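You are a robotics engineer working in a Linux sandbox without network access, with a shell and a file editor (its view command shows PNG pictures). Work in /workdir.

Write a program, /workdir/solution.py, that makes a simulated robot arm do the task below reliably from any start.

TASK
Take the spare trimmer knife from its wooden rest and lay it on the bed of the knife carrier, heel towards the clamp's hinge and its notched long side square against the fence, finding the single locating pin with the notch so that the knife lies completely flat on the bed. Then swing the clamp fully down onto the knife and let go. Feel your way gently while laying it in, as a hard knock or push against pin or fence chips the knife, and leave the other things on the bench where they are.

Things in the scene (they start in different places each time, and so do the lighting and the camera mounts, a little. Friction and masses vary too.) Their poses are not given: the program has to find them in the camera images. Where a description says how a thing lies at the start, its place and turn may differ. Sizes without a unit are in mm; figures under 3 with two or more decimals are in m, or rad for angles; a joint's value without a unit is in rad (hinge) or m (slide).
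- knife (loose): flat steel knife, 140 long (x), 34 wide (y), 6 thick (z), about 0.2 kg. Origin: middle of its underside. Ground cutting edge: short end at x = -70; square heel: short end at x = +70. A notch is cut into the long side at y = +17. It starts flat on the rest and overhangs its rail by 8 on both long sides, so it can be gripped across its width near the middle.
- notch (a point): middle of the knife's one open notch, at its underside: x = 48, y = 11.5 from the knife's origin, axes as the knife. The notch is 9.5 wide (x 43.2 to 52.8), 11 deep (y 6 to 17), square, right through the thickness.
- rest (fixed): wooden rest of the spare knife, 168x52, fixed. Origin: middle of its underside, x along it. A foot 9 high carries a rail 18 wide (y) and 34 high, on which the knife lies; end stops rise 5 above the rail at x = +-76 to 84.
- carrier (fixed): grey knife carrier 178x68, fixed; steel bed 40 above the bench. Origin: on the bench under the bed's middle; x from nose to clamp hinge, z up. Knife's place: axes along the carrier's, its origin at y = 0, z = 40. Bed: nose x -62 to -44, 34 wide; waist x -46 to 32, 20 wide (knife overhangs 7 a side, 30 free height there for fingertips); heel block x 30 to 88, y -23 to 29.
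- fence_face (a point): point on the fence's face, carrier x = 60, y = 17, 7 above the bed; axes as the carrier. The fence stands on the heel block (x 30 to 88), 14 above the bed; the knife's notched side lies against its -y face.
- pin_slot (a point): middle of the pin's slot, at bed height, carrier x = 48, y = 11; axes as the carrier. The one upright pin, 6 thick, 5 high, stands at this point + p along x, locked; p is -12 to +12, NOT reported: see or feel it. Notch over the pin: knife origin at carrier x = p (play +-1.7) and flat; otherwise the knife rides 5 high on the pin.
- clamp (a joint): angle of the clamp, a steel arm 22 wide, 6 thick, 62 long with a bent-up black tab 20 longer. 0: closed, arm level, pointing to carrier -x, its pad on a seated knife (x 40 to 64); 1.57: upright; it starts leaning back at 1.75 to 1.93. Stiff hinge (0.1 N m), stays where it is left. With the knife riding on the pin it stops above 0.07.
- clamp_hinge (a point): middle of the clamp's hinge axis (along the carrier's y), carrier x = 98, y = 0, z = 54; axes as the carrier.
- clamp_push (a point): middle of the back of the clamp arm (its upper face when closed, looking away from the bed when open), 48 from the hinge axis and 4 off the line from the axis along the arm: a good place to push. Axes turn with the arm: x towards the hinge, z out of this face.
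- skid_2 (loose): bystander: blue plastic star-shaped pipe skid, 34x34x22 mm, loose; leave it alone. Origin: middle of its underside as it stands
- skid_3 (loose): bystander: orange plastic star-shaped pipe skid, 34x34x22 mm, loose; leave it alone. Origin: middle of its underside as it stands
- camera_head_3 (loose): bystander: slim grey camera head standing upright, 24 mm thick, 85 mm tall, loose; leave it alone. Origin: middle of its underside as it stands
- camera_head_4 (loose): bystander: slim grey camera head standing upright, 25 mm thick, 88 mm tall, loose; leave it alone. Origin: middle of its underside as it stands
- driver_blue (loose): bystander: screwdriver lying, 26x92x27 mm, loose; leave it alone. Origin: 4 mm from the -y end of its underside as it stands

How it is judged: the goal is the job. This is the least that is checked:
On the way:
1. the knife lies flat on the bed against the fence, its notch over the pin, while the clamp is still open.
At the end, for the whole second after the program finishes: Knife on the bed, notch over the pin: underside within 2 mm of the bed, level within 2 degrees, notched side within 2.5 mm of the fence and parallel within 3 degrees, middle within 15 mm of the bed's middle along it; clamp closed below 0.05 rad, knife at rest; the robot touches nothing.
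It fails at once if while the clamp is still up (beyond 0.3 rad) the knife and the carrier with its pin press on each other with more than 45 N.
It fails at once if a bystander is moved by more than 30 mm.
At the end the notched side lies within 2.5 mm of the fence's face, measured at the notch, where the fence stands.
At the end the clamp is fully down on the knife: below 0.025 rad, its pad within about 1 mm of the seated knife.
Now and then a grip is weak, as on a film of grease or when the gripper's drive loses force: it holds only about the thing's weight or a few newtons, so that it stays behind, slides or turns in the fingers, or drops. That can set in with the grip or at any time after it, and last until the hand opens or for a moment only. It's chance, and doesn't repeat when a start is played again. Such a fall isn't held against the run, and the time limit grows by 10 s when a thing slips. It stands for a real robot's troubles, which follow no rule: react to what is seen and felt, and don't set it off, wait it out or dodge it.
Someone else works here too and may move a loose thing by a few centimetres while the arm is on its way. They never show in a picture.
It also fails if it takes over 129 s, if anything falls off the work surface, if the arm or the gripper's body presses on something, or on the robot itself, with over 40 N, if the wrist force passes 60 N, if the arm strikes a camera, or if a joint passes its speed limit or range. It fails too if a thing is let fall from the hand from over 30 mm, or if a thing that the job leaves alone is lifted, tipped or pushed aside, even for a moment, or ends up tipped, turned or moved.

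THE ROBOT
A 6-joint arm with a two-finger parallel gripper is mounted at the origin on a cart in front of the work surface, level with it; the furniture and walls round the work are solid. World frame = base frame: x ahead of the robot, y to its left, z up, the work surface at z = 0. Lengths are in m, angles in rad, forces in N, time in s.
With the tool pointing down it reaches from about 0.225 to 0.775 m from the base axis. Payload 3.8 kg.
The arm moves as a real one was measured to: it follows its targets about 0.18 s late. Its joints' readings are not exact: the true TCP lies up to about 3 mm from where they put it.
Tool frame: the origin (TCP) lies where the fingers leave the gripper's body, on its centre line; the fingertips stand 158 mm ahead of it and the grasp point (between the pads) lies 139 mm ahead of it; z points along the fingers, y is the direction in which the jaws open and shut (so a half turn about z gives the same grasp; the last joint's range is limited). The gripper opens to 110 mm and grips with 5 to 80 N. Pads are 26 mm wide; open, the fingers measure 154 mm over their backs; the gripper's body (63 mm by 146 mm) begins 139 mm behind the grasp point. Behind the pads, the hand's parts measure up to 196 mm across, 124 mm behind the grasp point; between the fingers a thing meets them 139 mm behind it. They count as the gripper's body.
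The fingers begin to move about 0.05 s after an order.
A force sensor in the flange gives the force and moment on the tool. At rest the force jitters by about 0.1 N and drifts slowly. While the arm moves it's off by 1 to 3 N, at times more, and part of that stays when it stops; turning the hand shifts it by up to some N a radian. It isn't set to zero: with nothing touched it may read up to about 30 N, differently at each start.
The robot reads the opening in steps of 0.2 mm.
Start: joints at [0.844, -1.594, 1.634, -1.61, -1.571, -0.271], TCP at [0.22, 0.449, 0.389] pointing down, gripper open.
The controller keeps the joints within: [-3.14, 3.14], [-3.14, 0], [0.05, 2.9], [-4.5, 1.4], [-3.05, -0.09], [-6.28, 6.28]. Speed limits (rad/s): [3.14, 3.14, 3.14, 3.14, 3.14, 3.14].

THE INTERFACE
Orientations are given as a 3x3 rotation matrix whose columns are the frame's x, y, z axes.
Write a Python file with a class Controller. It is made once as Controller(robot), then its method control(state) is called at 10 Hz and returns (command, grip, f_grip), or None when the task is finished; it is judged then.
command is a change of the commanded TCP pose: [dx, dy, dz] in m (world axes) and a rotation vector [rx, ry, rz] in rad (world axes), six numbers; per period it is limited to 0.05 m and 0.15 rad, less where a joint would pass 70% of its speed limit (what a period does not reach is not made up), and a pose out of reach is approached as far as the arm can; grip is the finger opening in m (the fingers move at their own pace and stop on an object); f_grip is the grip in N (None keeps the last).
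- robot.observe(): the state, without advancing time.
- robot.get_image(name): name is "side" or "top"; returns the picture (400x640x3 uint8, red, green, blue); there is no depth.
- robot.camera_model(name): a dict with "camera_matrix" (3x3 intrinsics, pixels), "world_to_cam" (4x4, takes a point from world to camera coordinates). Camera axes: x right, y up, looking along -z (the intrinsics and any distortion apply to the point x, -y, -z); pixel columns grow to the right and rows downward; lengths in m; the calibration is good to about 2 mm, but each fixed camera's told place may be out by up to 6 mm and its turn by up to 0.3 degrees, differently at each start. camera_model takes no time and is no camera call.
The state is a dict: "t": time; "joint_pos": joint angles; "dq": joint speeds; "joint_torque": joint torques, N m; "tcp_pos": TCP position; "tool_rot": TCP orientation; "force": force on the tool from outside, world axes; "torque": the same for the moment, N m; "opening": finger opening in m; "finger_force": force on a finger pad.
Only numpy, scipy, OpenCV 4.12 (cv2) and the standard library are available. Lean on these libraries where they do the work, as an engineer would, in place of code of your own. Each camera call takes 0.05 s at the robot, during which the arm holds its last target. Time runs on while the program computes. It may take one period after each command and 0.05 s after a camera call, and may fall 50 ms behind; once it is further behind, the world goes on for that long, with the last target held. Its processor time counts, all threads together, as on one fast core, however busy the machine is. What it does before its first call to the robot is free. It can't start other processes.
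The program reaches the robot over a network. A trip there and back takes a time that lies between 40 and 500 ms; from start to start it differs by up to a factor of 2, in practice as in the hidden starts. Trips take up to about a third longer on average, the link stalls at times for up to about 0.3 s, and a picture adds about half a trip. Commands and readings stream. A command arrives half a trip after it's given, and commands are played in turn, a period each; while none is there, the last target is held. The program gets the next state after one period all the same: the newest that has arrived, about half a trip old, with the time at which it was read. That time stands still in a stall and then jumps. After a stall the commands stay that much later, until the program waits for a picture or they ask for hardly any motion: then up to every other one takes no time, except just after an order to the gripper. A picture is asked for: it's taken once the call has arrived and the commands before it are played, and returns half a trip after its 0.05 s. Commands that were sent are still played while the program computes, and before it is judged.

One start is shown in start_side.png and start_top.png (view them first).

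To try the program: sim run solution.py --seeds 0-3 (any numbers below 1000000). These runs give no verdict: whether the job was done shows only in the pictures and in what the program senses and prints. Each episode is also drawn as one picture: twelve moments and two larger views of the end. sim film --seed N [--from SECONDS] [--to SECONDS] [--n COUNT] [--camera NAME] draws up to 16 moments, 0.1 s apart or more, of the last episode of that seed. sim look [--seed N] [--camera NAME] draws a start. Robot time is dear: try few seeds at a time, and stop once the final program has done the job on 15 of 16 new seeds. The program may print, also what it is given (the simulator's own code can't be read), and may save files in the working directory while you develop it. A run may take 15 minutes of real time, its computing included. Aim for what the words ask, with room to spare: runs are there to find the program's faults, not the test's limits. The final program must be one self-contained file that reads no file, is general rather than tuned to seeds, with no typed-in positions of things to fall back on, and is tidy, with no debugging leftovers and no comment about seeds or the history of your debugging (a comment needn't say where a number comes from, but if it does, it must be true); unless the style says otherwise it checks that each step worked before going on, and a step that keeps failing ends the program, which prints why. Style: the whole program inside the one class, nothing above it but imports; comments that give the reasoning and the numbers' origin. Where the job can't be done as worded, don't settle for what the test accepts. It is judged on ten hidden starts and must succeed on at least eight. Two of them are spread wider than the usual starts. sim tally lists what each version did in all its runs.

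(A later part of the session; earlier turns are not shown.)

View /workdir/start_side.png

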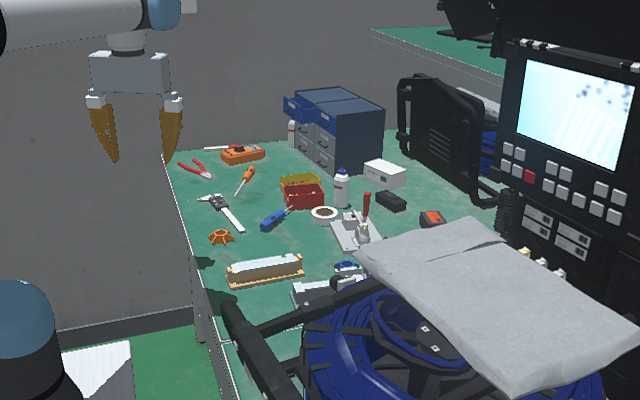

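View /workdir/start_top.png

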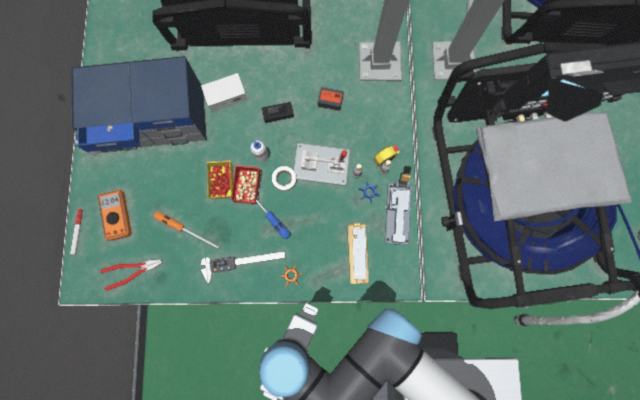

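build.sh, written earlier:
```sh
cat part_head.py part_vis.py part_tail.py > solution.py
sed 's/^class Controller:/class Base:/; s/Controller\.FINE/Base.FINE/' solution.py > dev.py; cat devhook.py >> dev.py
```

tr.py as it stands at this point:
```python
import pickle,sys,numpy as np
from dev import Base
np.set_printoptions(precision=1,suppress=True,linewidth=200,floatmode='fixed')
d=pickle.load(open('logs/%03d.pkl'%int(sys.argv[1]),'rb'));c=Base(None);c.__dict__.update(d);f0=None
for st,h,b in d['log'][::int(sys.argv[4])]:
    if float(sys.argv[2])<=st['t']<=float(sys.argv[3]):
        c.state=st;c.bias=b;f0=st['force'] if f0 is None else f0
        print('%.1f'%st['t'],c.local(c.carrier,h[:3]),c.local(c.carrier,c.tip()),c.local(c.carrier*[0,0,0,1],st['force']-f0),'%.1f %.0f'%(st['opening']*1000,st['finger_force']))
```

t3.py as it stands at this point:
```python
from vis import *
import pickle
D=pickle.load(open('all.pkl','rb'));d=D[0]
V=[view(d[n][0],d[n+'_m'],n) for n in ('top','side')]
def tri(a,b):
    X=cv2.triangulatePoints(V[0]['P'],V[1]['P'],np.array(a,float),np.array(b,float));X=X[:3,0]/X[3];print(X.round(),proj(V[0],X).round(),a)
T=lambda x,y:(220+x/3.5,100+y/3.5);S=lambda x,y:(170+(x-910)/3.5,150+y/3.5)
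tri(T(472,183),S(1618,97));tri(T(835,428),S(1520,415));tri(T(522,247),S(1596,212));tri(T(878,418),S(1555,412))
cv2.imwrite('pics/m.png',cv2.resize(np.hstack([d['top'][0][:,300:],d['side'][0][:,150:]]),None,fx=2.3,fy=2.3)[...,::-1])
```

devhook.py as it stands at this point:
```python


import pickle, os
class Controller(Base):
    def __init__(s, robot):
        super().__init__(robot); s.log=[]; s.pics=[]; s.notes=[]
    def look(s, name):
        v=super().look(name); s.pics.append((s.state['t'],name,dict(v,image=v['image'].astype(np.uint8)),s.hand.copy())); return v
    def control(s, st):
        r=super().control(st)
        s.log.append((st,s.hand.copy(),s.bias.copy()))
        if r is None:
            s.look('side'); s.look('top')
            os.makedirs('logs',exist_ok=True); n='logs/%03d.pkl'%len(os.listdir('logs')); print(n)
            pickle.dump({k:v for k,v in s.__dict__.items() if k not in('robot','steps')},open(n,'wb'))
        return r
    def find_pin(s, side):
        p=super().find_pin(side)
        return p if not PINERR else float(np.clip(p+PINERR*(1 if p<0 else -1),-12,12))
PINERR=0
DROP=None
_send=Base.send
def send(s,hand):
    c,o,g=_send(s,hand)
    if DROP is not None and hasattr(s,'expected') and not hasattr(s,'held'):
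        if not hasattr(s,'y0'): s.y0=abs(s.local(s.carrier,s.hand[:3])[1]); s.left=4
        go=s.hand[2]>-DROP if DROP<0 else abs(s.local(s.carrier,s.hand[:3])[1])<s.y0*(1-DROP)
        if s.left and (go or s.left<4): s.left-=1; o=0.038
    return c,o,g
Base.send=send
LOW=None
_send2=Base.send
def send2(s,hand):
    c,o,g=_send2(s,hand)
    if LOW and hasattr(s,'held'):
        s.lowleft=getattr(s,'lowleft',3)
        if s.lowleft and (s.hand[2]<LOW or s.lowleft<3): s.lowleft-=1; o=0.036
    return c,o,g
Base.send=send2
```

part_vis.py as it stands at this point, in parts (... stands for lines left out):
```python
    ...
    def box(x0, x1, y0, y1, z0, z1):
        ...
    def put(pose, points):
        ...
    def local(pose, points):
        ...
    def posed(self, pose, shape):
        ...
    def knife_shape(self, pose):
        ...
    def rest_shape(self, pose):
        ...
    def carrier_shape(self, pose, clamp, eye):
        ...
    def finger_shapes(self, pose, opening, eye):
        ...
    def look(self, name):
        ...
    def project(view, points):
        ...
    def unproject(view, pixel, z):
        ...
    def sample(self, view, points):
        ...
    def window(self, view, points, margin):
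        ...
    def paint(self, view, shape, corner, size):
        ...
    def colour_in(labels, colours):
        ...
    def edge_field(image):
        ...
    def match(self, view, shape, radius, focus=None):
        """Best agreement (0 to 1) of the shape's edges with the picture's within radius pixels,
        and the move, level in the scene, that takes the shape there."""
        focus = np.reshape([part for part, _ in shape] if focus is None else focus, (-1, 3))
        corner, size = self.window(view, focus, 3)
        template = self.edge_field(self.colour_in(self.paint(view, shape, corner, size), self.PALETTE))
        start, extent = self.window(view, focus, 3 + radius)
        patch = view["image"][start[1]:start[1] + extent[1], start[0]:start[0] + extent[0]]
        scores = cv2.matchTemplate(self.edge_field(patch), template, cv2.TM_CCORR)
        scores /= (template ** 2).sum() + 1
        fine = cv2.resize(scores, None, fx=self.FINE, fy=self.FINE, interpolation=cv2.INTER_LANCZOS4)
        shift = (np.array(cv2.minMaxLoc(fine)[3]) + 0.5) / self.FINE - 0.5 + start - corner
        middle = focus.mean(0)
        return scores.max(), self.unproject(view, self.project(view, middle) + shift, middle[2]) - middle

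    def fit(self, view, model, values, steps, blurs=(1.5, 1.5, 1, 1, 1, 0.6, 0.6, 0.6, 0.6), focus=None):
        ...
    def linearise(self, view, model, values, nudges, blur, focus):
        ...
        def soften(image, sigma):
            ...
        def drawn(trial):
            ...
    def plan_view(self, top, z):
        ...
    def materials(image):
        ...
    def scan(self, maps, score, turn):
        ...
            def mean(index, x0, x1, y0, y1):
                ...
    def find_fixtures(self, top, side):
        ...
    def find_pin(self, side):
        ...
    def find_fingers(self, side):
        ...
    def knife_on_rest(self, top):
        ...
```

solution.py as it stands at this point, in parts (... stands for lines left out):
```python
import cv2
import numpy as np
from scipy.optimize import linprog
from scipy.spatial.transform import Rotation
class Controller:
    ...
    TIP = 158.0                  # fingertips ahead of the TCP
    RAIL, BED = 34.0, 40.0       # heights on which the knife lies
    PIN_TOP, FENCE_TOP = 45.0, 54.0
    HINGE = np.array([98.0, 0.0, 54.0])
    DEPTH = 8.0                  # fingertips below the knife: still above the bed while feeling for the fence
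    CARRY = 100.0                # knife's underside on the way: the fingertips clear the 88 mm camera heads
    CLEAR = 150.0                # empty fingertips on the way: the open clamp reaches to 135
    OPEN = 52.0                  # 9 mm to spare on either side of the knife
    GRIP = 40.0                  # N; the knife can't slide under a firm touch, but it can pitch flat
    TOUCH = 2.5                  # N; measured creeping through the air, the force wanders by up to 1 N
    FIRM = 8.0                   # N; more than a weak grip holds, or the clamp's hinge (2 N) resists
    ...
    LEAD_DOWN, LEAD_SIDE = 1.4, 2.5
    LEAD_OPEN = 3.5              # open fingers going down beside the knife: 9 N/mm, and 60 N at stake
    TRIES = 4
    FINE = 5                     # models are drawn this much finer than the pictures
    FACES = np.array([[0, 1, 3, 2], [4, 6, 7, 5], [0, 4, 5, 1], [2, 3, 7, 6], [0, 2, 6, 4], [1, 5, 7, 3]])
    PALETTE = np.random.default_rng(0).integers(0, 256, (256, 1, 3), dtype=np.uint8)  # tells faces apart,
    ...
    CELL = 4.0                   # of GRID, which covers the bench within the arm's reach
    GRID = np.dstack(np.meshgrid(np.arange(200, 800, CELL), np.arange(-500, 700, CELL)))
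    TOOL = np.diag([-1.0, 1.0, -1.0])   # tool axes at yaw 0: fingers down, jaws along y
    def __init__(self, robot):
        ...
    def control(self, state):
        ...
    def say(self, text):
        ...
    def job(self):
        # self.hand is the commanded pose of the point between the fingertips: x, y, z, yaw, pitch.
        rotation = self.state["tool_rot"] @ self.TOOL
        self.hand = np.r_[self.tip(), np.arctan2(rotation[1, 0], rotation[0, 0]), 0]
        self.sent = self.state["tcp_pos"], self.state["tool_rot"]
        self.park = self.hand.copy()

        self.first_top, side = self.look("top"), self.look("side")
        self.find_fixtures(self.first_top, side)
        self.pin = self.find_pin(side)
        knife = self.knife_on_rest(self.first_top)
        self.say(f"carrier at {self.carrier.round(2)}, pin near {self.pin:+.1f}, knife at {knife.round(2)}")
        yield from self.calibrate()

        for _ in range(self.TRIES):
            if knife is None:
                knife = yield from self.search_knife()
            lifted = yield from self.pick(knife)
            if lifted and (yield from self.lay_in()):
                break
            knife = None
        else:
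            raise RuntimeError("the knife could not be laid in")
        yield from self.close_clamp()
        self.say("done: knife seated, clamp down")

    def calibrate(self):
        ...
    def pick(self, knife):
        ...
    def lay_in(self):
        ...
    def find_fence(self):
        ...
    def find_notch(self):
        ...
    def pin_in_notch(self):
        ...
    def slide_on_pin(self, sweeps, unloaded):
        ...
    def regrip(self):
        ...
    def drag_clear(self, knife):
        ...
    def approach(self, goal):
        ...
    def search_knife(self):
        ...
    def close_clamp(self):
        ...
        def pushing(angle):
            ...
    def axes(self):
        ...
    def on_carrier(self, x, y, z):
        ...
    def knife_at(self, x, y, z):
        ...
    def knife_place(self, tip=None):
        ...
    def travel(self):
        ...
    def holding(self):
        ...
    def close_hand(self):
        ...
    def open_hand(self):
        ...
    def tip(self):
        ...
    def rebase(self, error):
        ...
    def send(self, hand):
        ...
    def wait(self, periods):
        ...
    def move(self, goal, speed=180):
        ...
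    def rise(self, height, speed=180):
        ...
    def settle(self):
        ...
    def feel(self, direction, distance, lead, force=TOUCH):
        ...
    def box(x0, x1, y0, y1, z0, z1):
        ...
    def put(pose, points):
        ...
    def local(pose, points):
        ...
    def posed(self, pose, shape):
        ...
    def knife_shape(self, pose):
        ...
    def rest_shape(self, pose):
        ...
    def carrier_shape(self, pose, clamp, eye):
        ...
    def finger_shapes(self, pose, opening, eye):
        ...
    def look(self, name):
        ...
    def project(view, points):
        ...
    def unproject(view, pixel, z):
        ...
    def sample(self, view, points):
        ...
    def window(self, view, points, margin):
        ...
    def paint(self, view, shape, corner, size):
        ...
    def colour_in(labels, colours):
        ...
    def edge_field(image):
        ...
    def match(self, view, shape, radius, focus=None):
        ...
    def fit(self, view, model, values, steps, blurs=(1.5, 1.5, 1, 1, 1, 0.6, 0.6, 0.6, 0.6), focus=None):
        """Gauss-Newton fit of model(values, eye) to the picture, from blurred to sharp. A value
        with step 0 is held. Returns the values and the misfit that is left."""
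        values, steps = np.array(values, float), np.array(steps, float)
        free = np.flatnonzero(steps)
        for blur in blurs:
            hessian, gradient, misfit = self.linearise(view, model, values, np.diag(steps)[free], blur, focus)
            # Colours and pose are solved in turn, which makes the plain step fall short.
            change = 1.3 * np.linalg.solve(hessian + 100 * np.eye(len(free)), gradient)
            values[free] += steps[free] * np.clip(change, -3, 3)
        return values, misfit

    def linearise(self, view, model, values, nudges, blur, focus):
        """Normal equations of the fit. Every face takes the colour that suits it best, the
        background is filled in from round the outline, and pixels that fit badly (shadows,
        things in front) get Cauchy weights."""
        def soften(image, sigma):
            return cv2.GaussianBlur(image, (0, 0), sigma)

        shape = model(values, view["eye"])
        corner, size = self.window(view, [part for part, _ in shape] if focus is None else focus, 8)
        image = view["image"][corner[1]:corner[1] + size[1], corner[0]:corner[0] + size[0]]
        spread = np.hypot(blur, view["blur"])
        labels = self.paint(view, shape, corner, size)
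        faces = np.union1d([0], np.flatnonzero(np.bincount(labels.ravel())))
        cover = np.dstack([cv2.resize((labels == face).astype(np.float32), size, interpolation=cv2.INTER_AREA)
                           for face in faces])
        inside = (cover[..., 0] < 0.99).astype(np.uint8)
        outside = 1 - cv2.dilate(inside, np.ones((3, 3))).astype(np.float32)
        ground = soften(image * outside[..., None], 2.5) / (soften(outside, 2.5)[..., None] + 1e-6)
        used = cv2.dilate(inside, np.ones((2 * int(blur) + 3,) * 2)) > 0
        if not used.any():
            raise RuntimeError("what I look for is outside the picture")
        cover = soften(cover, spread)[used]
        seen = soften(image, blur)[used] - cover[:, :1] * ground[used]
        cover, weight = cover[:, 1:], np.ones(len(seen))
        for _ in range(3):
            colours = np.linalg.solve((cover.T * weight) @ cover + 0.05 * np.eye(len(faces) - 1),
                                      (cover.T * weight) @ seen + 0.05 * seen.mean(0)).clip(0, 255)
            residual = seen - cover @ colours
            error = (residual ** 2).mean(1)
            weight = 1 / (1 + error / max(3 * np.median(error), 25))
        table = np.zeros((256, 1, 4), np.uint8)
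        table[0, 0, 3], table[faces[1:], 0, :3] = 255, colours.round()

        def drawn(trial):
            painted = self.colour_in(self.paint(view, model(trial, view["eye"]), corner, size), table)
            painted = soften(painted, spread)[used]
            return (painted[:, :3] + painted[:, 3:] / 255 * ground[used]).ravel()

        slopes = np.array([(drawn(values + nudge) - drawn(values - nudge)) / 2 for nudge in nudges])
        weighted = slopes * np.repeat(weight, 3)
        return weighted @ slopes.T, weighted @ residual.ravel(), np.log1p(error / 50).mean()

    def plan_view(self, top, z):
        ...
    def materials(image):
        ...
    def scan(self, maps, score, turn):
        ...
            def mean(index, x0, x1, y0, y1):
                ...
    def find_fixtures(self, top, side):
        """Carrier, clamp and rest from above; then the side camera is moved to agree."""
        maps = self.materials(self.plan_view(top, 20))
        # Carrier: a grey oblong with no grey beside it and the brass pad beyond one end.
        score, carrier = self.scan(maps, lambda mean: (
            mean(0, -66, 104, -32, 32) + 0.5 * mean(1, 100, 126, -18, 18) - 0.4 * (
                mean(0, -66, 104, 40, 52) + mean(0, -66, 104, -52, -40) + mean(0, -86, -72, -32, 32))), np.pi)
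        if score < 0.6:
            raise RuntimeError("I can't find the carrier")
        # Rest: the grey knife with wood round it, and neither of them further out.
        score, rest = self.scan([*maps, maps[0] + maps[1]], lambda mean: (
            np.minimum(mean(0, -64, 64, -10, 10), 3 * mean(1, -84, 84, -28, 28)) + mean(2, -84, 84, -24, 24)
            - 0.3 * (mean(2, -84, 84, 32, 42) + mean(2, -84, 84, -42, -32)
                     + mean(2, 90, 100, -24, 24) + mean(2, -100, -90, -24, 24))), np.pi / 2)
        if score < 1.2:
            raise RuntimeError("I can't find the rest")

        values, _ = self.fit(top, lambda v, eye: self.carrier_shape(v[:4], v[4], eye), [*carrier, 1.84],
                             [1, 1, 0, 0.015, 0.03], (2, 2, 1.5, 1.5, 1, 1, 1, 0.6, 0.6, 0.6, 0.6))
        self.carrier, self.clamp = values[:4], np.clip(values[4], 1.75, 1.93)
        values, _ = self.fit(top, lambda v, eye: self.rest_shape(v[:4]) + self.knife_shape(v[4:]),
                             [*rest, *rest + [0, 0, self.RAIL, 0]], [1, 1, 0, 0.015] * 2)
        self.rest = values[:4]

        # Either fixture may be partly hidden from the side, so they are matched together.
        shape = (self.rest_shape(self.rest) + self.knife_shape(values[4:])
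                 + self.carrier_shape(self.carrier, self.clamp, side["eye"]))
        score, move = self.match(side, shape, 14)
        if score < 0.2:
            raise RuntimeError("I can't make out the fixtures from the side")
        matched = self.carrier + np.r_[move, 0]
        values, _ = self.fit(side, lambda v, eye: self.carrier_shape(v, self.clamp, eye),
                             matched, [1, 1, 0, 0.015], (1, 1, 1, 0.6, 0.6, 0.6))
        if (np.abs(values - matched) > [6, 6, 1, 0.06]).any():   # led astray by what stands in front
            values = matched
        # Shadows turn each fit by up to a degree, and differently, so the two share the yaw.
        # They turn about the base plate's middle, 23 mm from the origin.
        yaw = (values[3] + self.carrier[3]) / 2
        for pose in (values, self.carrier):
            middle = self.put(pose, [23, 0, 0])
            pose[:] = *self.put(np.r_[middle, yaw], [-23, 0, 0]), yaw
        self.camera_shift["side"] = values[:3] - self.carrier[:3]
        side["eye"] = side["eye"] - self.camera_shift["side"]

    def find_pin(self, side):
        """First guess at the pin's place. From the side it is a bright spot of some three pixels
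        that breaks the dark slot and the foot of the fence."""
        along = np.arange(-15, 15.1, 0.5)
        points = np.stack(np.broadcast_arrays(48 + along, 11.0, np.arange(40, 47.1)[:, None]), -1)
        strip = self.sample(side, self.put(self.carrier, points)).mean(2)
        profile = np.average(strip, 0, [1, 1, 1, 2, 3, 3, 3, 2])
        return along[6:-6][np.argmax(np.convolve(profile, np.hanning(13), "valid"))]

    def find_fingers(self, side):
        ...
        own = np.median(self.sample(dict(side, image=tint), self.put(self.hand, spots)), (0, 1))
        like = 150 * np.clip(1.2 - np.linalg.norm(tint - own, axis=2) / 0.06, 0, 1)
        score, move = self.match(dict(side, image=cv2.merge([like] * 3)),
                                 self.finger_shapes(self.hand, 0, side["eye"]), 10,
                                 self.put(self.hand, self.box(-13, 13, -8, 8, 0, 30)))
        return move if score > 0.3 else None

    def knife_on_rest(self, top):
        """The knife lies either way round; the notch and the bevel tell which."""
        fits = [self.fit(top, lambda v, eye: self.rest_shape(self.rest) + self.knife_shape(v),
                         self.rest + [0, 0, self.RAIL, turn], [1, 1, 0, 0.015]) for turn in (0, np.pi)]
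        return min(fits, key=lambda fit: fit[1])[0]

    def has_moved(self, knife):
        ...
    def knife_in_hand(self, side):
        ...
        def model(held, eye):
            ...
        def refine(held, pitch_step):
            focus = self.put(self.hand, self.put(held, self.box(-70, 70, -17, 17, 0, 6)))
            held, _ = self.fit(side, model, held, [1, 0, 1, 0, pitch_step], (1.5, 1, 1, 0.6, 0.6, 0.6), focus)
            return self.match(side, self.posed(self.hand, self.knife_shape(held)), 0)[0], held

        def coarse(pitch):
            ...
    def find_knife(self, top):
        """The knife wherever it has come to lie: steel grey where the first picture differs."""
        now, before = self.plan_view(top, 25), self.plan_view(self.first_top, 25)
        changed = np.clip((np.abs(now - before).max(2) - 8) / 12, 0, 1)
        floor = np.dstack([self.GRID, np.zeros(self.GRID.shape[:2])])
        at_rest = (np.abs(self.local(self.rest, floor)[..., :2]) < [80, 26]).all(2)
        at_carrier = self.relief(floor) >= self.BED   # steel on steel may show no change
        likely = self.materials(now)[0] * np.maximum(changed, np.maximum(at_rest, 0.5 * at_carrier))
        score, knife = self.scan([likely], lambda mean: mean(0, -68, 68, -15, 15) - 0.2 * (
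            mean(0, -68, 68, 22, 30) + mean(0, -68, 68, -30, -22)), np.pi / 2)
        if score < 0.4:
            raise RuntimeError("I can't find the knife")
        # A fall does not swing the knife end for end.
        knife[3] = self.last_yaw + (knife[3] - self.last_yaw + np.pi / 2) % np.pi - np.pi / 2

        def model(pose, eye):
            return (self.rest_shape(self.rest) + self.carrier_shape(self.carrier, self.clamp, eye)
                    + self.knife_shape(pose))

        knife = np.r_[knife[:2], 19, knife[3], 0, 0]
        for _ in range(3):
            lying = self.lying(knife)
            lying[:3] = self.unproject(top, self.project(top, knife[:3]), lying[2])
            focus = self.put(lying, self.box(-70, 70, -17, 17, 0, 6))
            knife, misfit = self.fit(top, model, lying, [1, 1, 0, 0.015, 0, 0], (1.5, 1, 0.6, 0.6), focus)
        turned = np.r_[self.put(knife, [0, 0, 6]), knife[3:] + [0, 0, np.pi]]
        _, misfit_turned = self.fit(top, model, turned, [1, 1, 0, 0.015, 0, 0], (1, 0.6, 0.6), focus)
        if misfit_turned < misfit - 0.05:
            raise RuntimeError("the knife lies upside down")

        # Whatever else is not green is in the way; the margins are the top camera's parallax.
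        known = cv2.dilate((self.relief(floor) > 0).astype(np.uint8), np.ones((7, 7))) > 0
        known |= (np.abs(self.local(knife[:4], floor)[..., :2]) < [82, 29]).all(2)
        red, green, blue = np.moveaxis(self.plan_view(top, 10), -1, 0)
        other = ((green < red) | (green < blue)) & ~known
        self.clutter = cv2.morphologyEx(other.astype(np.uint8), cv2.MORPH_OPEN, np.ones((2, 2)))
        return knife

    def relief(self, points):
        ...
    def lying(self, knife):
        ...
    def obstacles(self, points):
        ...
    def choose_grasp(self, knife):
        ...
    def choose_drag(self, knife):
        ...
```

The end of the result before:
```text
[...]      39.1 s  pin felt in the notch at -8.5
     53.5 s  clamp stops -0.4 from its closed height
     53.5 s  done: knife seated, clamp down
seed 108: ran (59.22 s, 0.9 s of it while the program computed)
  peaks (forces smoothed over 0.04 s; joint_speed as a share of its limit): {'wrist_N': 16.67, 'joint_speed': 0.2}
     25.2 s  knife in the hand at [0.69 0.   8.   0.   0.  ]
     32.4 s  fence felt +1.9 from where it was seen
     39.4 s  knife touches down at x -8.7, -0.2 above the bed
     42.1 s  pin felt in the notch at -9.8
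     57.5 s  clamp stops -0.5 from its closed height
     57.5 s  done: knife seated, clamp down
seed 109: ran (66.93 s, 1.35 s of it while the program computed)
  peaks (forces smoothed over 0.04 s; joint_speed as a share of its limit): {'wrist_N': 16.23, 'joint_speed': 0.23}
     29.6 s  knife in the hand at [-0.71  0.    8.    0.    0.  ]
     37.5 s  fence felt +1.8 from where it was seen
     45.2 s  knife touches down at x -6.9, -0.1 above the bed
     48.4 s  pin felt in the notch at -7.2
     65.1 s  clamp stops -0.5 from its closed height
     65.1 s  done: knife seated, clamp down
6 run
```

```bash
cd /workdir; grep -A4 "seed 106" r1.txt | head; sed -i 's/        if r is None:/        if r is None or st["t"]>STOP:\n            r=None/' devhook.py; echo "STOP=1e9" >> devhook.py; sh build.sh; sed 's/^STOP=1e9/STOP=75/' dev.py > dev_a.py; sim run dev_a.py --seeds 106; n=$(( $(ls logs | wc -l) - 1 )); python3 tr.py $n 38 73 6; cat > v2.py <<'E'
import pickle,sys,numpy as np,cv2
from dev import Base
d=pickle.load(open('logs/%03d.pkl'%int(sys.argv[1]),'rb'));c=Base(None);c.__dict__.update(d);T=[]
for i,(t,n,v,h) in enumerate(d['pics']):
    if i==1: v=dict(v,eye=v['eye']-c.camera_shift['side'])
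    m=c.project(v,c.put(c.carrier,[15,20,60])).astype(int)-[65,50]
    im=cv2.resize(v['image'][m[1]:m[1]+100,m[0]:m[0]+130],None,fx=5,fy=5,interpolation=cv2.INTER_CUBIC)
    for p in c.project(v,c.put(c.carrier,c.box(-62,88,-17,17,40,40))): cv2.circle(im,tuple(((p-m+.5)*5).astype(int)),2,(255,0,0),-1)
    cv2.putText(im,'%.0f'%t,(3,20),0,.7,(255,255,0),2);T.append(im)
T+=[T[0]*0]*(-len(T)%3)
cv2.imwrite('pics/m.png',np.vstack([np.hstack(T[i:i+3]) for i in range(0,len(T),3)])[...,::-1])
E
python3 v2.py $n
```

View /workdir/pics/m.png

```text
seed 106: stopped at 129.01 s: out of time (129.01 s, 1.39 s of it while the program computed)
  peaks (forces smoothed over 0.04 s; joint_speed as a share of its limit): {'wrist_N': 14.45, 'joint_speed': 0.36}
  printed:
      0.0 s  carrier at [477.22 394.89   0.    -0.05], pin near -10.5, knife at [520.54 232.84  34.     2.81]
     11.0 s  hand calibrated, readings are off by [-2.45 -0.02 -2.27]
--
seed 106 drawn, picture: /workdir/pics/film_40_106.png
seed 107 drawn, picture: /workdir/pics/film_40_107.png
seed 108 drawn, picture: /workdir/pics/film_40_108.png
seed 109 drawn, picture: /workdir/pics/film_40_109.png
seed 106: ran (78.03 s, 0.72 s of it while the program computed)
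  peaks (forces smoothed over 0.04 s; joint_speed as a share of its limit): {'wrist_N': 15.89, 'joint_speed': 0.36}
  printed:
      0.0 s  carrier at [477.22 394.89   0.    -0.05], pin near -10.5, knife at [520.54 232.84  34.     2.81]
     10.9 s  hand calibrated, readings are off by [-2.4   0.18 -2.39]
     33.8 s  knife in the hand at [-3.9  0.   8.   0.   0. ]
     40.2 s  fence felt -1.1 from where it was seen
     46.0 s  knife touches down at x -10.2, +2.5 above the bed
     71.7 s  not seated: setting the knife down
    logs/026.pkl
seed 106 drawn, picture: /workdir/pics/film_41_106.png
1 run
38.1 [-6.60 -4.50 42.00] [-6.71 -4.57 41.94] [0.00 0.00 0.00] 31.0 40
38.8 [-6.60 -2.06 42.00] [-6.70 -4.58 41.84] [-0.27  0.03  0.00] 31.0 40
39.4 [-6.60  0.15 42.00] [-6.70 -2.35 41.84] [ 0.40  0.05 -0.16] 31.0 40
39.9 [-6.60  1.48 42.00] [-6.70 -0.91 41.83] [-0.36 -0.61 -0.17] 31.0 40
40.6 [-6.60 -0.30 42.00] [-6.49  0.85 41.62] [-0.69 -7.29  0.71] 31.0 40
41.0 [-6.60 -0.30 41.30] [-6.63 -0.05 41.84] [-0.04 -0.47 -0.28] 31.0 40
41.7 [-6.60 -0.30 40.20] [-6.70 -0.37 41.60] [ 0.01 -0.38 -0.31] 31.0 40
42.4 [-6.60 -0.30 38.85] [-6.71 -0.38 40.25] [ 0.04  0.06 -0.13] 31.0 40
42.9 [-6.60 -0.30 37.81] [-6.71 -0.37 39.21] [-0.06  0.09 -0.32] 31.0 40
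43.5 [-6.60 -0.30 36.68] [-6.71 -0.37 38.08] [ 0.02  0.06 -0.08] 31.0 40
44.1 [-6.60 -0.30 35.59] [-6.71 -0.36 36.99] [ 0.17  0.00 -0.02] 31.0 40
44.7 [-6.60 -0.30 34.50] [-6.59 -0.30 35.90] [-0.29 -0.44  1.72] 31.0 40
45.4 [-6.60 -0.30 33.53] [-6.45 -0.22 34.93] [-1.28 -0.36  4.53] 31.0 40
46.0 [-6.60 -0.30 35.46] [-6.26 -0.11 34.42] [-2.38 -1.20 10.10] 31.0 40
46.5 [-6.60 -0.30 35.46] [-6.16 -0.04 34.54] [-0.20 -0.20  5.68] 31.0 40
47.1 [-9.00 -0.30 35.46] [-6.50 -0.24 35.55] [-0.04  0.51  1.42] 31.0 40
47.8 [-10.22  -0.30  35.46] [-7.72 -0.29 35.53] [0.34 0.08 1.56] 31.0 40
48.3 [-11.74  -0.30  35.46] [-9.24 -0.30 35.52] [ 0.36 -0.25  1.61] 31.0 40
49.0 [-13.10  -0.30  35.46] [-11.30  -0.30  35.51] [0.57 0.07 1.27] 31.0 40
49.5 [-8.22 -0.30 35.46] [-12.95  -0.30  35.49] [0.68 0.06 1.00] 31.0 40
50.1 [-6.60 -0.30 34.26] [-12.94  -0.34  35.47] [-0.54 -0.00  0.99] 31.0 40
50.8 [-7.20 -0.30 34.23] [-6.52 -0.18 34.57] [-1.64  0.14  5.08] 31.0 40
51.4 [-9.05 -0.30 34.11] [-6.55 -0.14 34.59] [-1.18  0.28  4.81] 31.0 40
52.0 [-11.03  -0.30  33.95] [-8.53 -0.18 34.50] [0.31 0.11 4.18] 31.0 40
52.5 [-11.10  -0.30  33.87] [-9.80 -0.17 34.42] [ 0.70 -0.17  4.15] 31.0 40
53.1 [-8.12 -0.30 33.94] [-10.62  -0.15  34.37] [ 1.10 -0.28  4.80] 31.0 40
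53.7 [-6.86 -0.30 34.01] [-9.36 -0.06 34.38] [-1.72 -0.11  6.30] 31.0 40
54.4 [-4.65 -0.30 34.15] [-7.15 -0.03 34.48] [-2.42  0.29  6.47] 31.0 40
54.9 [-2.80 -0.30 34.27] [-5.30 -0.03 34.58] [-1.85 -0.23  6.30] 31.0 40
55.6 [-0.57 -0.30 34.39] [-3.07 -0.04 34.71] [-1.77  0.22  6.46] 31.0 40
56.2 [ 1.62 -0.30 34.51] [-0.88 -0.05 34.81] [-1.88  0.31  6.01] 31.0 40
56.8 [ 3.63 -0.30 34.60] [ 1.13 -0.05 34.92] [-2.09  0.34  5.79] 31.0 40
57.4 [ 5.35 -0.30 34.68] [ 2.85 -0.06 35.00] [-1.90  0.57  5.67] 31.0 40
57.9 [ 7.31 -0.30 34.78] [ 4.81 -0.05 35.10] [-1.99  0.21  6.18] 31.0 40
58.5 [ 9.41 -0.30 34.88] [ 6.91 -0.05 35.20] [-2.20  0.12  5.48] 31.0 40
59.2 [10.82 -0.30 34.94] [ 8.86 -0.05 35.31] [-1.86 -0.07  5.90] 31.0 40
59.7 [12.77 -0.30 35.04] [10.27 -0.04 35.38] [-2.18 -0.05  6.11] 31.0 40
60.4 [14.71 -0.30 35.16] [12.21 -0.03 35.49] [-2.39  0.10  6.73] 31.0 40
60.9 [15.00 -0.30 35.21] [14.18 -0.03 35.61] [-1.88  0.06  6.82] 31.0 40
61.5 [12.63 -0.30 35.13] [15.13 -0.02 35.69] [-2.62  0.00  6.37] 31.0 40
62.2 [10.75 -0.30 35.03] [13.25 -0.13 35.68] [0.59 0.49 5.46] 31.0 40
62.7 [ 9.55 -0.30 34.95] [12.05 -0.14 35.61] [1.03 0.03 5.31] 31.0 40
63.4 [ 8.13 -0.30 34.87] [10.63 -0.13 35.52] [1.06 0.12 5.64] 31.0 40
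63.9 [ 6.72 -0.30 34.78] [ 9.22 -0.14 35.43] [0.87 0.03 5.29] 31.0 40
64.5 [ 5.00 -0.30 34.67] [ 7.50 -0.14 35.32] [1.00 0.14 5.10] 31.0 40
65.2 [ 3.59 -0.30 34.58] [ 6.09 -0.13 35.23] [ 0.68 -0.30  5.34] 31.0 40
65.7 [ 2.21 -0.30 34.50] [ 4.71 -0.15 35.14] [ 1.26 -0.13  5.06] 31.0 40
66.4 [ 0.74 -0.30 34.39] [ 3.24 -0.14 35.04] [ 1.07 -0.17  4.94] 31.0 40
66.9 [-0.65 -0.30 34.30] [ 1.85 -0.14 34.97] [ 1.18 -0.14  5.29] 31.0 40
67.6 [-2.36 -0.30 34.19] [ 0.14 -0.13 34.87] [0.97 0.50 4.93] 31.0 40
68.1 [-3.53 -0.30 34.11] [-1.03 -0.13 34.81] [0.96 0.14 5.31] 31.0 40
68.8 [-4.92 -0.30 34.03] [-2.42 -0.11 34.73] [1.06 0.07 5.74] 31.0 40
69.4 [-6.52 -0.30 33.97] [-4.02 -0.10 34.65] [ 1.00 -0.53  6.06] 31.0 40
70.0 [-8.15 -0.30 33.89] [-5.65 -0.11 34.55] [ 1.32 -0.14  5.84] 31.0 40
70.5 [-9.26 -0.30 33.84] [-6.76 -0.11 34.51] [ 1.16 -0.10  5.92] 31.0 40
71.2 [-10.10  -0.30  33.82] [-8.44 -0.11 34.42] [ 1.55 -0.10  5.88] 31.0 40
71.7 [-10.10  -0.30  33.82] [-9.51 -0.11 34.39] [ 1.48 -0.08  5.66] 31.0 40
72.3 [-10.10  -0.30  33.82] [-9.54 -0.11 34.39] [ 1.37 -0.05  5.60] 31.0 40
73.0 [-10.10  -0.30  33.82] [-9.54 -0.12 34.38] [ 1.08 -0.30  5.73] 31.0 40
```

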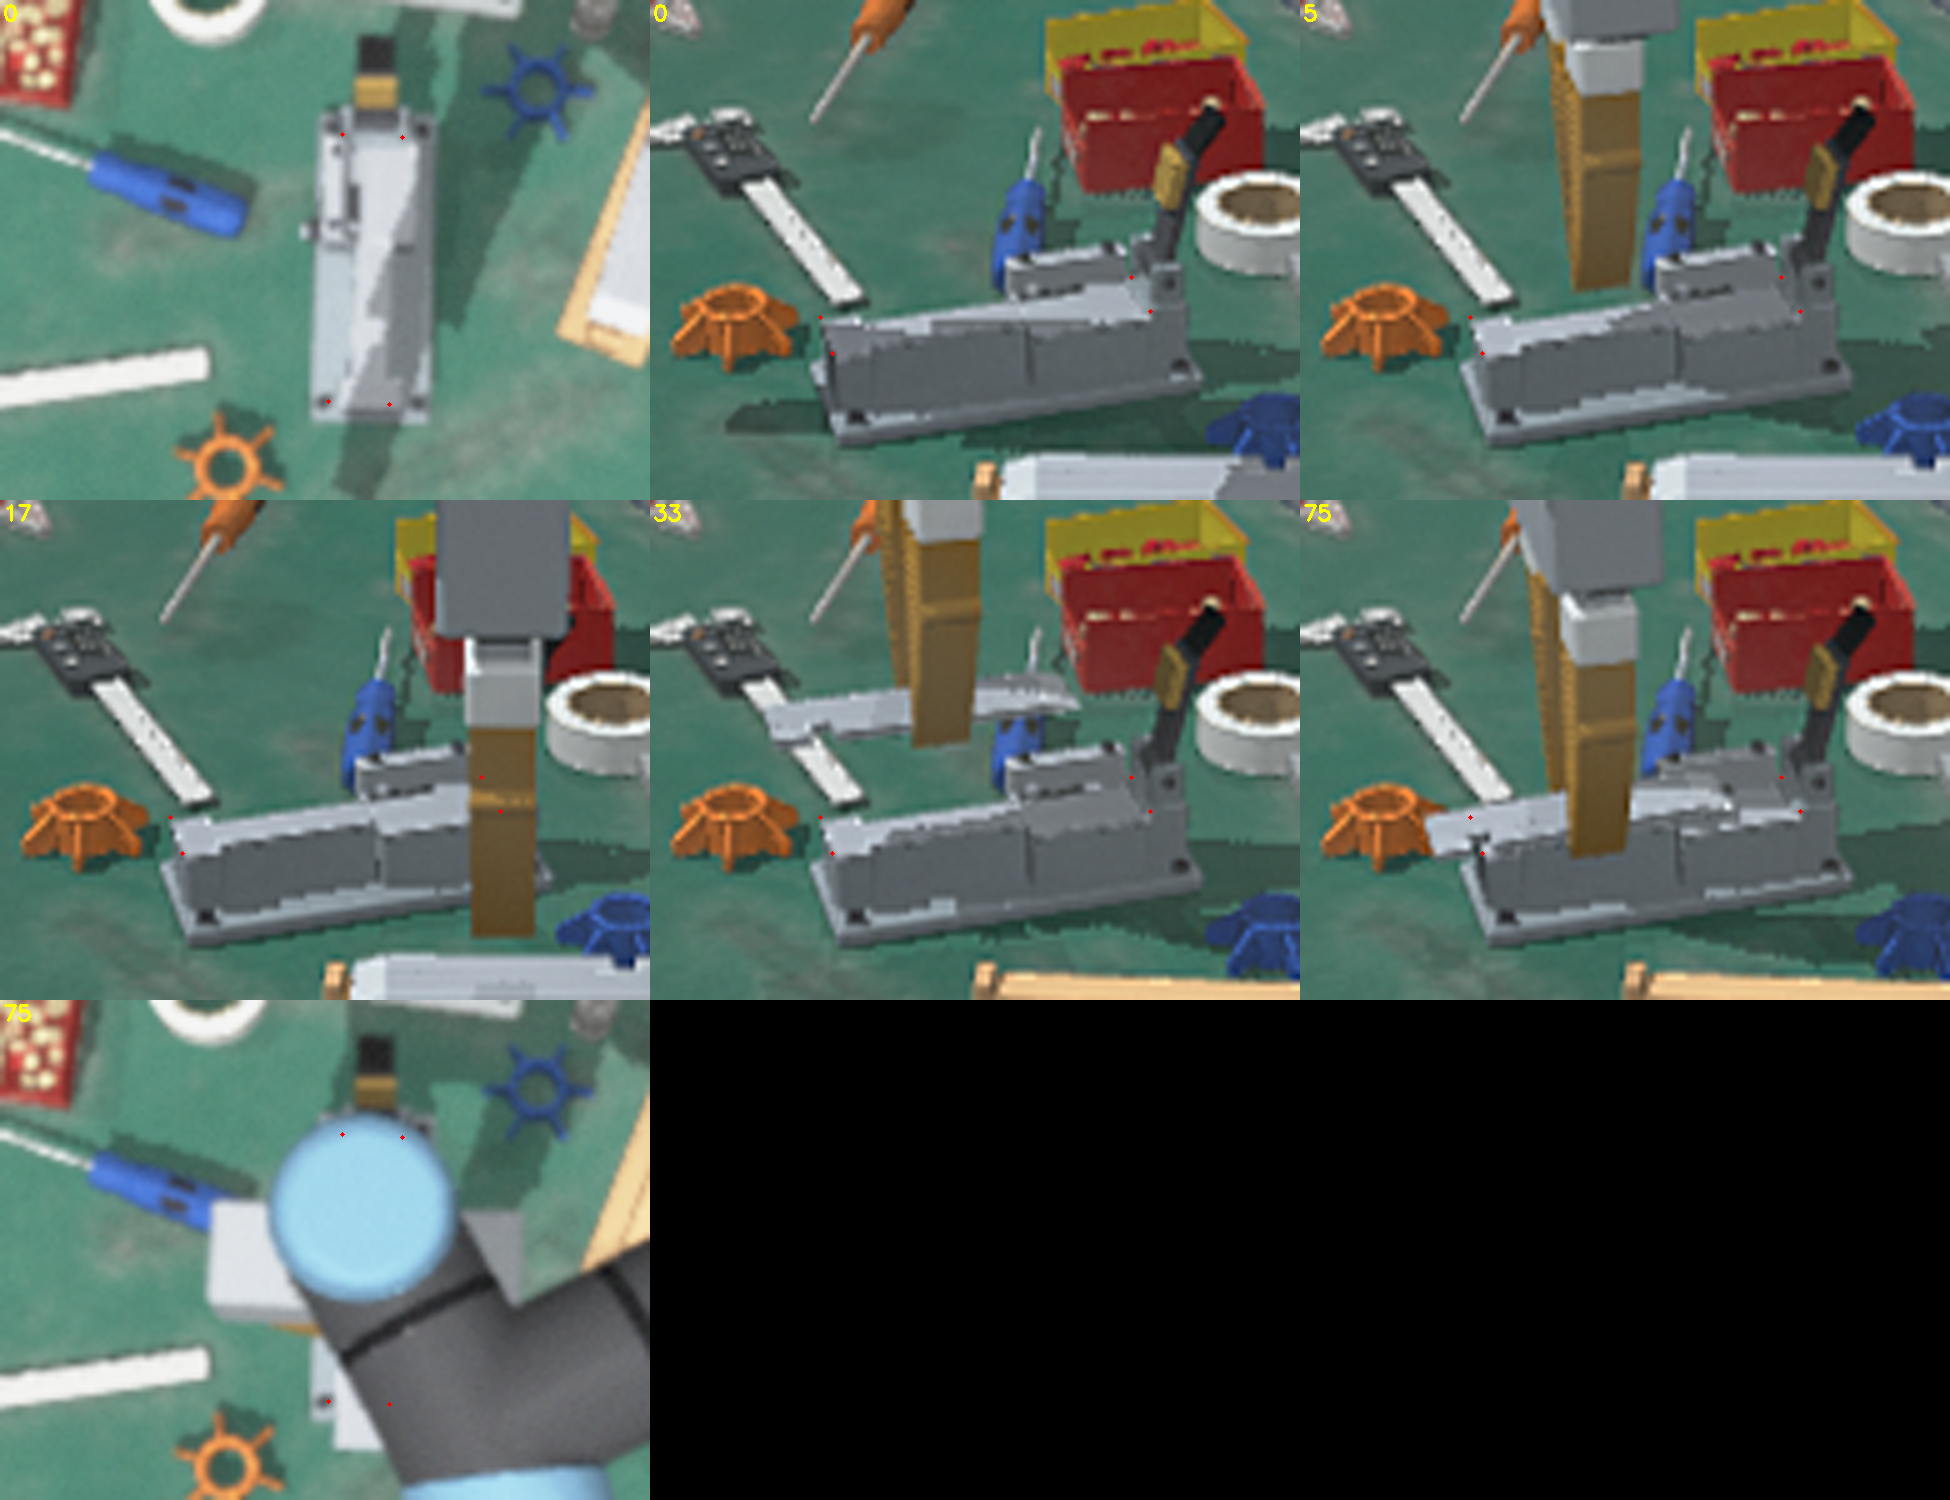

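```bash
cd /workdir; sed -i 's/return scores.max(), self.unproject/return fine.max(), self.unproject/' part_vis.py; sh build.sh; cat > t10.py <<'E'
from solution import *
import pickle,glob,time
D=pickle.load(open('all.pkl','rb'))
class R:
    def __init__(s,d):s.d=d
    def get_image(s,n):return s.d[n][0]
    def camera_model(s,n):return s.d[n+'_m']
V=[]
for s in sorted(D):
    c=Controller(R(D[s]));V.append((s,c.look('top'),c.look('side')))
d=pickle.load(open('logs/026.pkl','rb'))
V.append((106,*[dict(p[2],image=p[2]['image'].astype(np.float32)) for p in d['pics'][:2]]))
pickle.dump(V,open('views.pkl','wb'))
E=[]
for s,top,side in V:
    c=Controller(None);f=c.fit;out=[]
    c.fit=lambda *a,**k:(r:=f(*a,**k),out.append(r[0].copy()))[0]
    c.find_fixtures(top,side);c.fit=f
    yt,ys=out[0][3],out[2][3];y0=c.carrier[3]
    mid=c.put(c.carrier,[23,0,0]);A=np.radians(np.arange(-4,4.1,.5));S=[]
    for v in (top,side):
        S.append([c.match(v,c.carrier_shape(np.r_[c.put(np.r_[mid,y0+a],[-23,0,0]),y0+a],c.clamp,v['eye']),3)[0] for a in A])
    def pk(s):
        s=np.array(s);w=np.exp((s-s.max())/.02);return np.degrees(w@A/w.sum())
    r=[np.degrees(yt-y0),np.degrees(ys-y0),pk(S[0]),pk(S[1]),pk(np.add(*S))]
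    kn=out[1][4:]
    N=[]
    for turn in (0,np.pi):
        pts=c.put(kn+[0,0,0,turn],[[[x,y,6] for x in np.arange(30,67,3)] for y in (9,11,13)])
        col=c.sample(top,pts).mean(0);t=col/(col.sum(1,keepdims=True)+1)
        dist=np.linalg.norm(t-np.median(t[[0,1,2,-3,-2,-1]],0),axis=1);N.append(dist[5:8].max())
    print(s,np.array(r),np.round(N,3).tolist());E.append(r+N)
E=np.array(E);print('region diff',np.mean(E[:,0]-E[:,1]),np.std(E[:,0]-E[:,1]),'edge diff',np.mean(E[:,2]-E[:,3]),np.std(E[:,2]-E[:,3]),E[:,5].min(),E[:,6].max())
E
OMP_NUM_THREADS=1 python3 t10.py
```

```text
0 [ 0.2  -0.2   0.07  0.52  0.16] [0.09099999815225601, 0.003000000026077032]
1 [-0.09  0.09 -0.2   0.29 -0.02] [0.1080000028014183, 0.006000000052154064]
2 [ 0.08 -0.08  0.02  0.14 -0.01] [0.07699999958276749, 0.0010000000474974513]
3 [ 0.08 -0.08 -0.09 -0.15 -0.14] [0.09000000357627869, 0.003000000026077032]
4 [-0.05  0.05 -0.2  -0.17 -0.2 ] [0.08799999952316284, 0.0020000000949949026]
5 [-0.07  0.07 -0.31  0.02 -0.24] [0.07999999821186066, 0.0010000000474974513]
6 [ 0.16 -0.16  0.02 -0.07  0.  ] [0.07900000363588333, 0.0010000000474974513]
7 [-0.11  0.11 -0.03  0.57  0.12] [0.10000000149011612, 0.0020000000949949026]
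8 [ 0.08 -0.08  0.13  0.11  0.12] [0.07199999690055847, 0.0010000000474974513]
9 [ 0.2  -0.2   0.05 -0.35 -0.05] [0.09700000286102295, 0.003000000026077032]
10 [-0.18  0.18 -0.11  0.35 -0.  ] [0.09000000357627869, 0.003000000026077032]
11 [-0.21  0.21 -0.17  0.28 -0.17] [0.08900000154972076, 0.0020000000949949026]
12 [ 0.17 -0.17 -0.33 -0.14 -0.29] [0.07500000298023224, 0.0]
13 [ 0.04 -0.04 -0.07 -0.07 -0.04] [0.09099999815225601, 0.0010000000474974513]
14 [ 0.88 -0.88 -0.47 -0.84 -0.61] [0.05900000035762787, 0.003000000026077032]
15 [-0.42  0.42 -0.47  0.54 -0.15] [0.0689999982714653, 0.0]
16 [ 0.07 -0.07 -0.41 -0.55 -0.44] [0.09000000357627869, 0.0020000000949949026]
17 [-0.03  0.03 -0.11  0.06 -0.05] [0.10000000149011612, 0.0020000000949949026]
18 [-0.22  0.22 -0.16  0.64  0.09] [0.09099999815225601, 0.004000000189989805]
19 [-0.02  0.02 -0.06  0.74  0.16] [0.0689999982714653, 0.0010000000474974513]
20 [-0.2   0.2  -0.49  0.42 -0.34] [0.05000000074505806, 0.007000000216066837]
21 [-0.04  0.04  0.05  0.35  0.15] [0.06300000101327896, 0.003000000026077032]
22 [ 0.21 -0.21  0.37  0.42  0.41] [0.07999999821186066, 0.0010000000474974513]
23 [-0.25  0.25 -0.1   0.2   0.01] [0.09700000286102295, 0.004000000189989805]
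24 [-0.26  0.26 -0.27  0.25 -0.15] [0.07100000232458115, 0.0010000000474974513]
25 [-0.82  0.82 -0.6   0.92 -0.1 ] [0.07400000095367432, 0.006000000052154064]
26 [-0.66  0.66 -0.7   0.64 -0.41] [0.09200000017881393, 0.004000000189989805]
27 [ 0.15 -0.15 -0.08  0.1  -0.03] [0.061000000685453415, 0.003000000026077032]
28 [-0.25  0.25 -0.13  0.43  0.06] [0.08699999749660492, 0.0020000000949949026]
29 [-0.03  0.03 -0.4   0.22 -0.21] [0.08500000089406967, 0.0020000000949949026]
30 [-0.6   0.6  -0.33  0.7  -0.02] [0.06199999898672104, 0.0010000000474974513]
31 [ 0.47 -0.47  0.17 -0.47 -0.04] [0.028999999165534973, 0.0010000000474974513]
32 [ 0.41 -0.41 -0.06 -0.38 -0.18] [0.08100000023841858, 0.006000000052154064]
33 [-0.63  0.63 -0.77  0.57 -0.31] [0.09399999678134918, 0.004000000189989805]
34 [-0.27  0.27 -0.41  0.39 -0.13] [0.07900000363588333, 0.0010000000474974513]
35 [-0.29  0.29 -0.08  1.23  0.41] [0.09200000017881393, 0.0020000000949949026]
36 [ 0.26 -0.26  0.28  0.59  0.35] [0.08299999684095383, 0.0010000000474974513]
37 [-0.06  0.06  0.02 -0.4  -0.08] [0.10499999672174454, 0.006000000052154064]
38 [ 0.19 -0.19  0.19 -0.05  0.1 ] [0.09200000017881393, 0.0010000000474974513]
39 [-0.14  0.14 -0.    0.66  0.13] [0.08299999684095383, 0.0020000000949949026]
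40 [-0.18  0.18  0.21  0.89  0.43] [0.0820000022649765, 0.0020000000949949026]
41 [ 0.18 -0.18  0.04  0.24  0.08] [0.08699999749660492, 0.0010000000474974513]
42 [-0.14  0.14 -0.38  0.01 -0.25] [0.08299999684095383, 0.003000000026077032]
43 [-0.16  0.16 -0.47  0.03 -0.28] [0.10199999809265137, 0.0010000000474974513]
44 [-0.31  0.31 -0.08  0.38  0.08] [0.09099999815225601, 0.0020000000949949026]
45 [-0.12  0.12 -0.13  0.1  -0.07] [0.10199999809265137, 0.004000000189989805]
46 [ 0.07 -0.07 -0.15  0.18 -0.08] [0.07699999958276749, 0.004999999888241291]
47 [-0.56  0.56 -0.59  0.4  -0.4 ] [0.09300000220537186, 0.003000000026077032]
48 [-0.25  0.25 -0.36  0.5  -0.04] [0.10100000351667404, 0.0020000000949949026]
49 [ 0.41 -0.41  0.43 -0.66 -0.02] [0.07199999690055847, 0.0020000000949949026]
50 [-0.51  0.51 -0.46  0.65 -0.03] [0.08299999684095383, 0.0010000000474974513]
51 [-0.25  0.25 -0.27  0.48 -0.1 ] [0.10100000351667404, 0.004000000189989805]
52 [ 0.06 -0.06  0.22  0.76  0.31] [0.09099999815225601, 0.003000000026077032]
53 [ 0.05 -0.05 -0.14  0.65  0.17] [0.09600000083446503, 0.0010000000474974513]
54 [-0.06  0.06  0.02  0.06  0.02] [0.08100000023841858, 0.0020000000949949026]
55 [ 0.04 -0.04  0.08  0.38  0.14] [0.09200000017881393, 0.003000000026077032]
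56 [-0.78  0.78 -0.74  1.37  0.08] [0.0860000029206276, 0.0020000000949949026]
57 [-0.49  0.49 -0.63 -0.26 -0.55] [0.09799999743700027, 0.007000000216066837]
58 [-0.04  0.04 -0.86 -0.03 -0.69] [0.0560000017285347, 0.004000000189989805]
59 [-0.2   0.2  -0.1   0.95  0.15] [0.08699999749660492, 0.004000000189989805]
60 [-0.27  0.27 -0.15 -0.26 -0.17] [0.10100000351667404, 0.007000000216066837]
61 [ 0.1  -0.1  -0.11  0.84  0.14] [0.07500000298023224, 0.003000000026077032]
106 [-1.61  1.61  1.7   1.22  1.72] [0.1080000028014183, 0.004000000189989805]
region diff -0.23056161791748392 0.708842984522583 edge diff -0.4241310501092583 0.5603034572654741 0.029219839721918106 0.007208195514976978
```

```bash
cd /workdir; cp solution.py old.py; python3 - <<'E'
def rep(a,b):
    global s
    assert s.count(a)==1,a
    s=s.replace(a,b)
s=open('part_vis.py').read()
a=s.index("        matched = self.carrier + np.r_[move, 0]");b=s.index("    def find_pin")
s=s[:a]+'''
        # A shadow along the carrier can turn the fit by 3 degrees. It hardly sways the edges, so
        # those of both pictures settle the yaw, about the base plate's middle (23 from the origin).
        def matched(yaw, view, offset):
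            pose = np.r_[self.put(np.r_[middle + offset, yaw], [-23, 0, 0]), yaw]
            score, rest_of_way = self.match(view, self.carrier_shape(pose, self.clamp, view["eye"]), 3)
            return score, pose + np.r_[rest_of_way, 0]

        middle = self.put(self.carrier, [23, 0, 0])
        yaws = self.carrier[3] + np.radians(np.arange(-6, 6.1, 0.5))
        scores = np.array([matched(yaw, top, 0)[0] + matched(yaw, side, move)[0] for yaw in yaws])
        yaw = np.average(yaws, weights=np.exp((scores - scores.max()) / 0.03))
        self.carrier = matched(yaw, top, 0)[1]
        self.camera_shift["side"] = (matched(yaw, side, move)[1] - self.carrier)[:3]
        side["eye"] = side["eye"] - self.camera_shift["side"]
        return values[4:]

'''+s[b:]
rep('"""Carrier, clamp and rest from above; then the side camera is moved to agree."""',
    '"""Carrier, clamp and rest from above; then the side camera is moved to agree. Returns the\n        knife\'s pose, but for which way round it lies."""')
a=s.index("    def knife_on_rest")
s=s[:a]+'''    def notch_shows(self, top, knife):
        """How far the tint at the notch's place differs from the steel's on either side of it.
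        Measured on the rest: 0.03 to 0.11 at the notch, under 0.01 at the opposite corner."""
        spots = [[[x, y, 3] for x in range(30, 67, 3)] for y in (9, 11, 13)]
        colours = self.sample(top, self.put(knife, spots)).mean(0)
        tint = colours / (colours.sum(1, keepdims=True) + 1)
        steel = np.median(np.r_[tint[:3], tint[-3:]], 0)
        return np.linalg.norm(tint[5:8] - steel, axis=1).max()

    def knife_on_rest(self, top, knife):
        """The knife may lie either way round; the notch tells which."""
        knife = max((knife, knife + [0, 0, 0, np.pi]), key=lambda pose: self.notch_shows(top, pose))
        return self.fit(top, lambda v, eye: self.rest_shape(self.rest) + self.knife_shape(v),
                        knife, [1, 1, 0, 0.015])
'''
rep("with step 0 is held. Returns the values and the misfit that is left.","with step 0 is held.")
rep("hessian, gradient, misfit =","hessian, gradient =");rep("return values, misfit","return values")
rep(", np.log1p(error / 50).mean()","")
s=s.replace("values, _ = self.fit(","values = self.fit(").replace("\n                             [1, 1, 0, 0.015, 0.03]","\n                          [1, 1, 0, 0.015, 0.03]").replace("\n                             [*rest, *rest","\n                          [*rest, *rest")
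open('part_vis.py','w').write(s)
s=open('part_tail.py').read()
rep("held, _ = self.fit(","held = self.fit(");rep("knife, misfit = self.fit(","knife = self.fit(")
a=s.index("        turned = np.r_[self.put(knife, [0, 0, 6])");b=s.index("            raise RuntimeError(\"the knife lies upside down")
s=s[:a]+'''        rolled = np.r_[self.put(knife, [0, 0, 6]), knife[3:] + [0, 0, np.pi]]
        if self.notch_shows(top, rolled) > self.notch_shows(top, knife) + 0.025:
'''+s[b:]
open('part_tail.py','w').write(s)
s=open('part_head.py').read()
rep("        self.find_fixtures(self.first_top, side)\n        self.pin = self.find_pin(side)\n        knife = self.knife_on_rest(self.first_top)\n",
"        knife = self.knife_on_rest(self.first_top, self.find_fixtures(self.first_top, side))\n        self.pin = self.find_pin(side)\n")
open('part_head.py','w').write(s)
E
sh build.sh; cat > t11.py <<'E'
import solution,old,pickle,numpy as np,time,copy
E=[]
for s,top,side in pickle.load(open('views.pkl','rb')):
    r=[]
    for M in (old,solution):
        c=M.Controller(None);sd=dict(side);t=time.time();k=c.find_fixtures(top,sd)
        k=c.knife_on_rest(top) if M is old else c.knife_on_rest(top,k)
        r.append((c,k,c.find_pin(sd),time.time()-t))
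    (a,ka,pa,_),(b,kb,pb,t)=r
    e=[*a.local(a.carrier,b.carrier[:3])[:2],*a.local(a.carrier,b.carrier[:3]+b.camera_shift['side']-a.camera_shift['side'])[:2],np.degrees(b.carrier[3]-a.carrier[3]),pb-pa,np.linalg.norm(kb[:2]-ka[:2]),np.degrees(kb[3]-b.rest[3]),t]
    E.append(e)
    if np.abs(e[:7]).max()>2.5 or abs(e[7])>5: print(s,np.array(e))
print(np.mean(E,0),np.std(E,0),sep='\n')
import glob
for n in (15,16,17,18,19,20,21,22,23,25):
    d=pickle.load(open('logs/%03d.pkl'%n,'rb'));c=solution.Controller(None);c.__dict__.update(d)
    v=[p[2] for p in d['pics'][2:-1] if p[1]=='top'][0];c.last_yaw=c.carrier[3]
    try: print(n,c.find_knife(dict(v,image=v['image'].astype(np.float32))))
    except RuntimeError as e: print(n,e)
E
OMP_NUM_THREADS=1 python3 t11.py
```

```text
14 [-4.4   1.29 -1.26  0.43 -0.64  1.    0.01  1.26  2.98]
58 [-3.16  2.04 -0.12  1.89 -0.73  0.    0.    3.07  1.42]
106 [-4.34 -4.83 -1.8  -2.36  1.74  2.    1.52  3.03  1.56]
[-0.55 -0.26 -0.23  0.14 -0.02  0.25  0.06  0.04  1.83]
[0.89 0.78 0.49 0.59 0.33 0.59 0.2  1.99 0.46]
15 [547.22 233.04  34.     0.     0.    -0.  ]
16 [405.06 255.01   0.    -0.03   0.    -0.  ]
17 [433.29 266.56   0.     0.01   0.    -0.  ]
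18 the knife lies upside down
19 [385.93 293.78   0.    -0.34   0.    -0.  ]
20 the knife lies upside down
21 [396.73 356.32   0.     0.02   0.    -0.  ]
22 [409.29 337.88   0.    -0.27   0.    -0.  ]
23 [463.56 383.36  40.     0.09   0.    -0.  ]
25 [459.07 388.85  40.05   0.16  -0.     0.  ]
```

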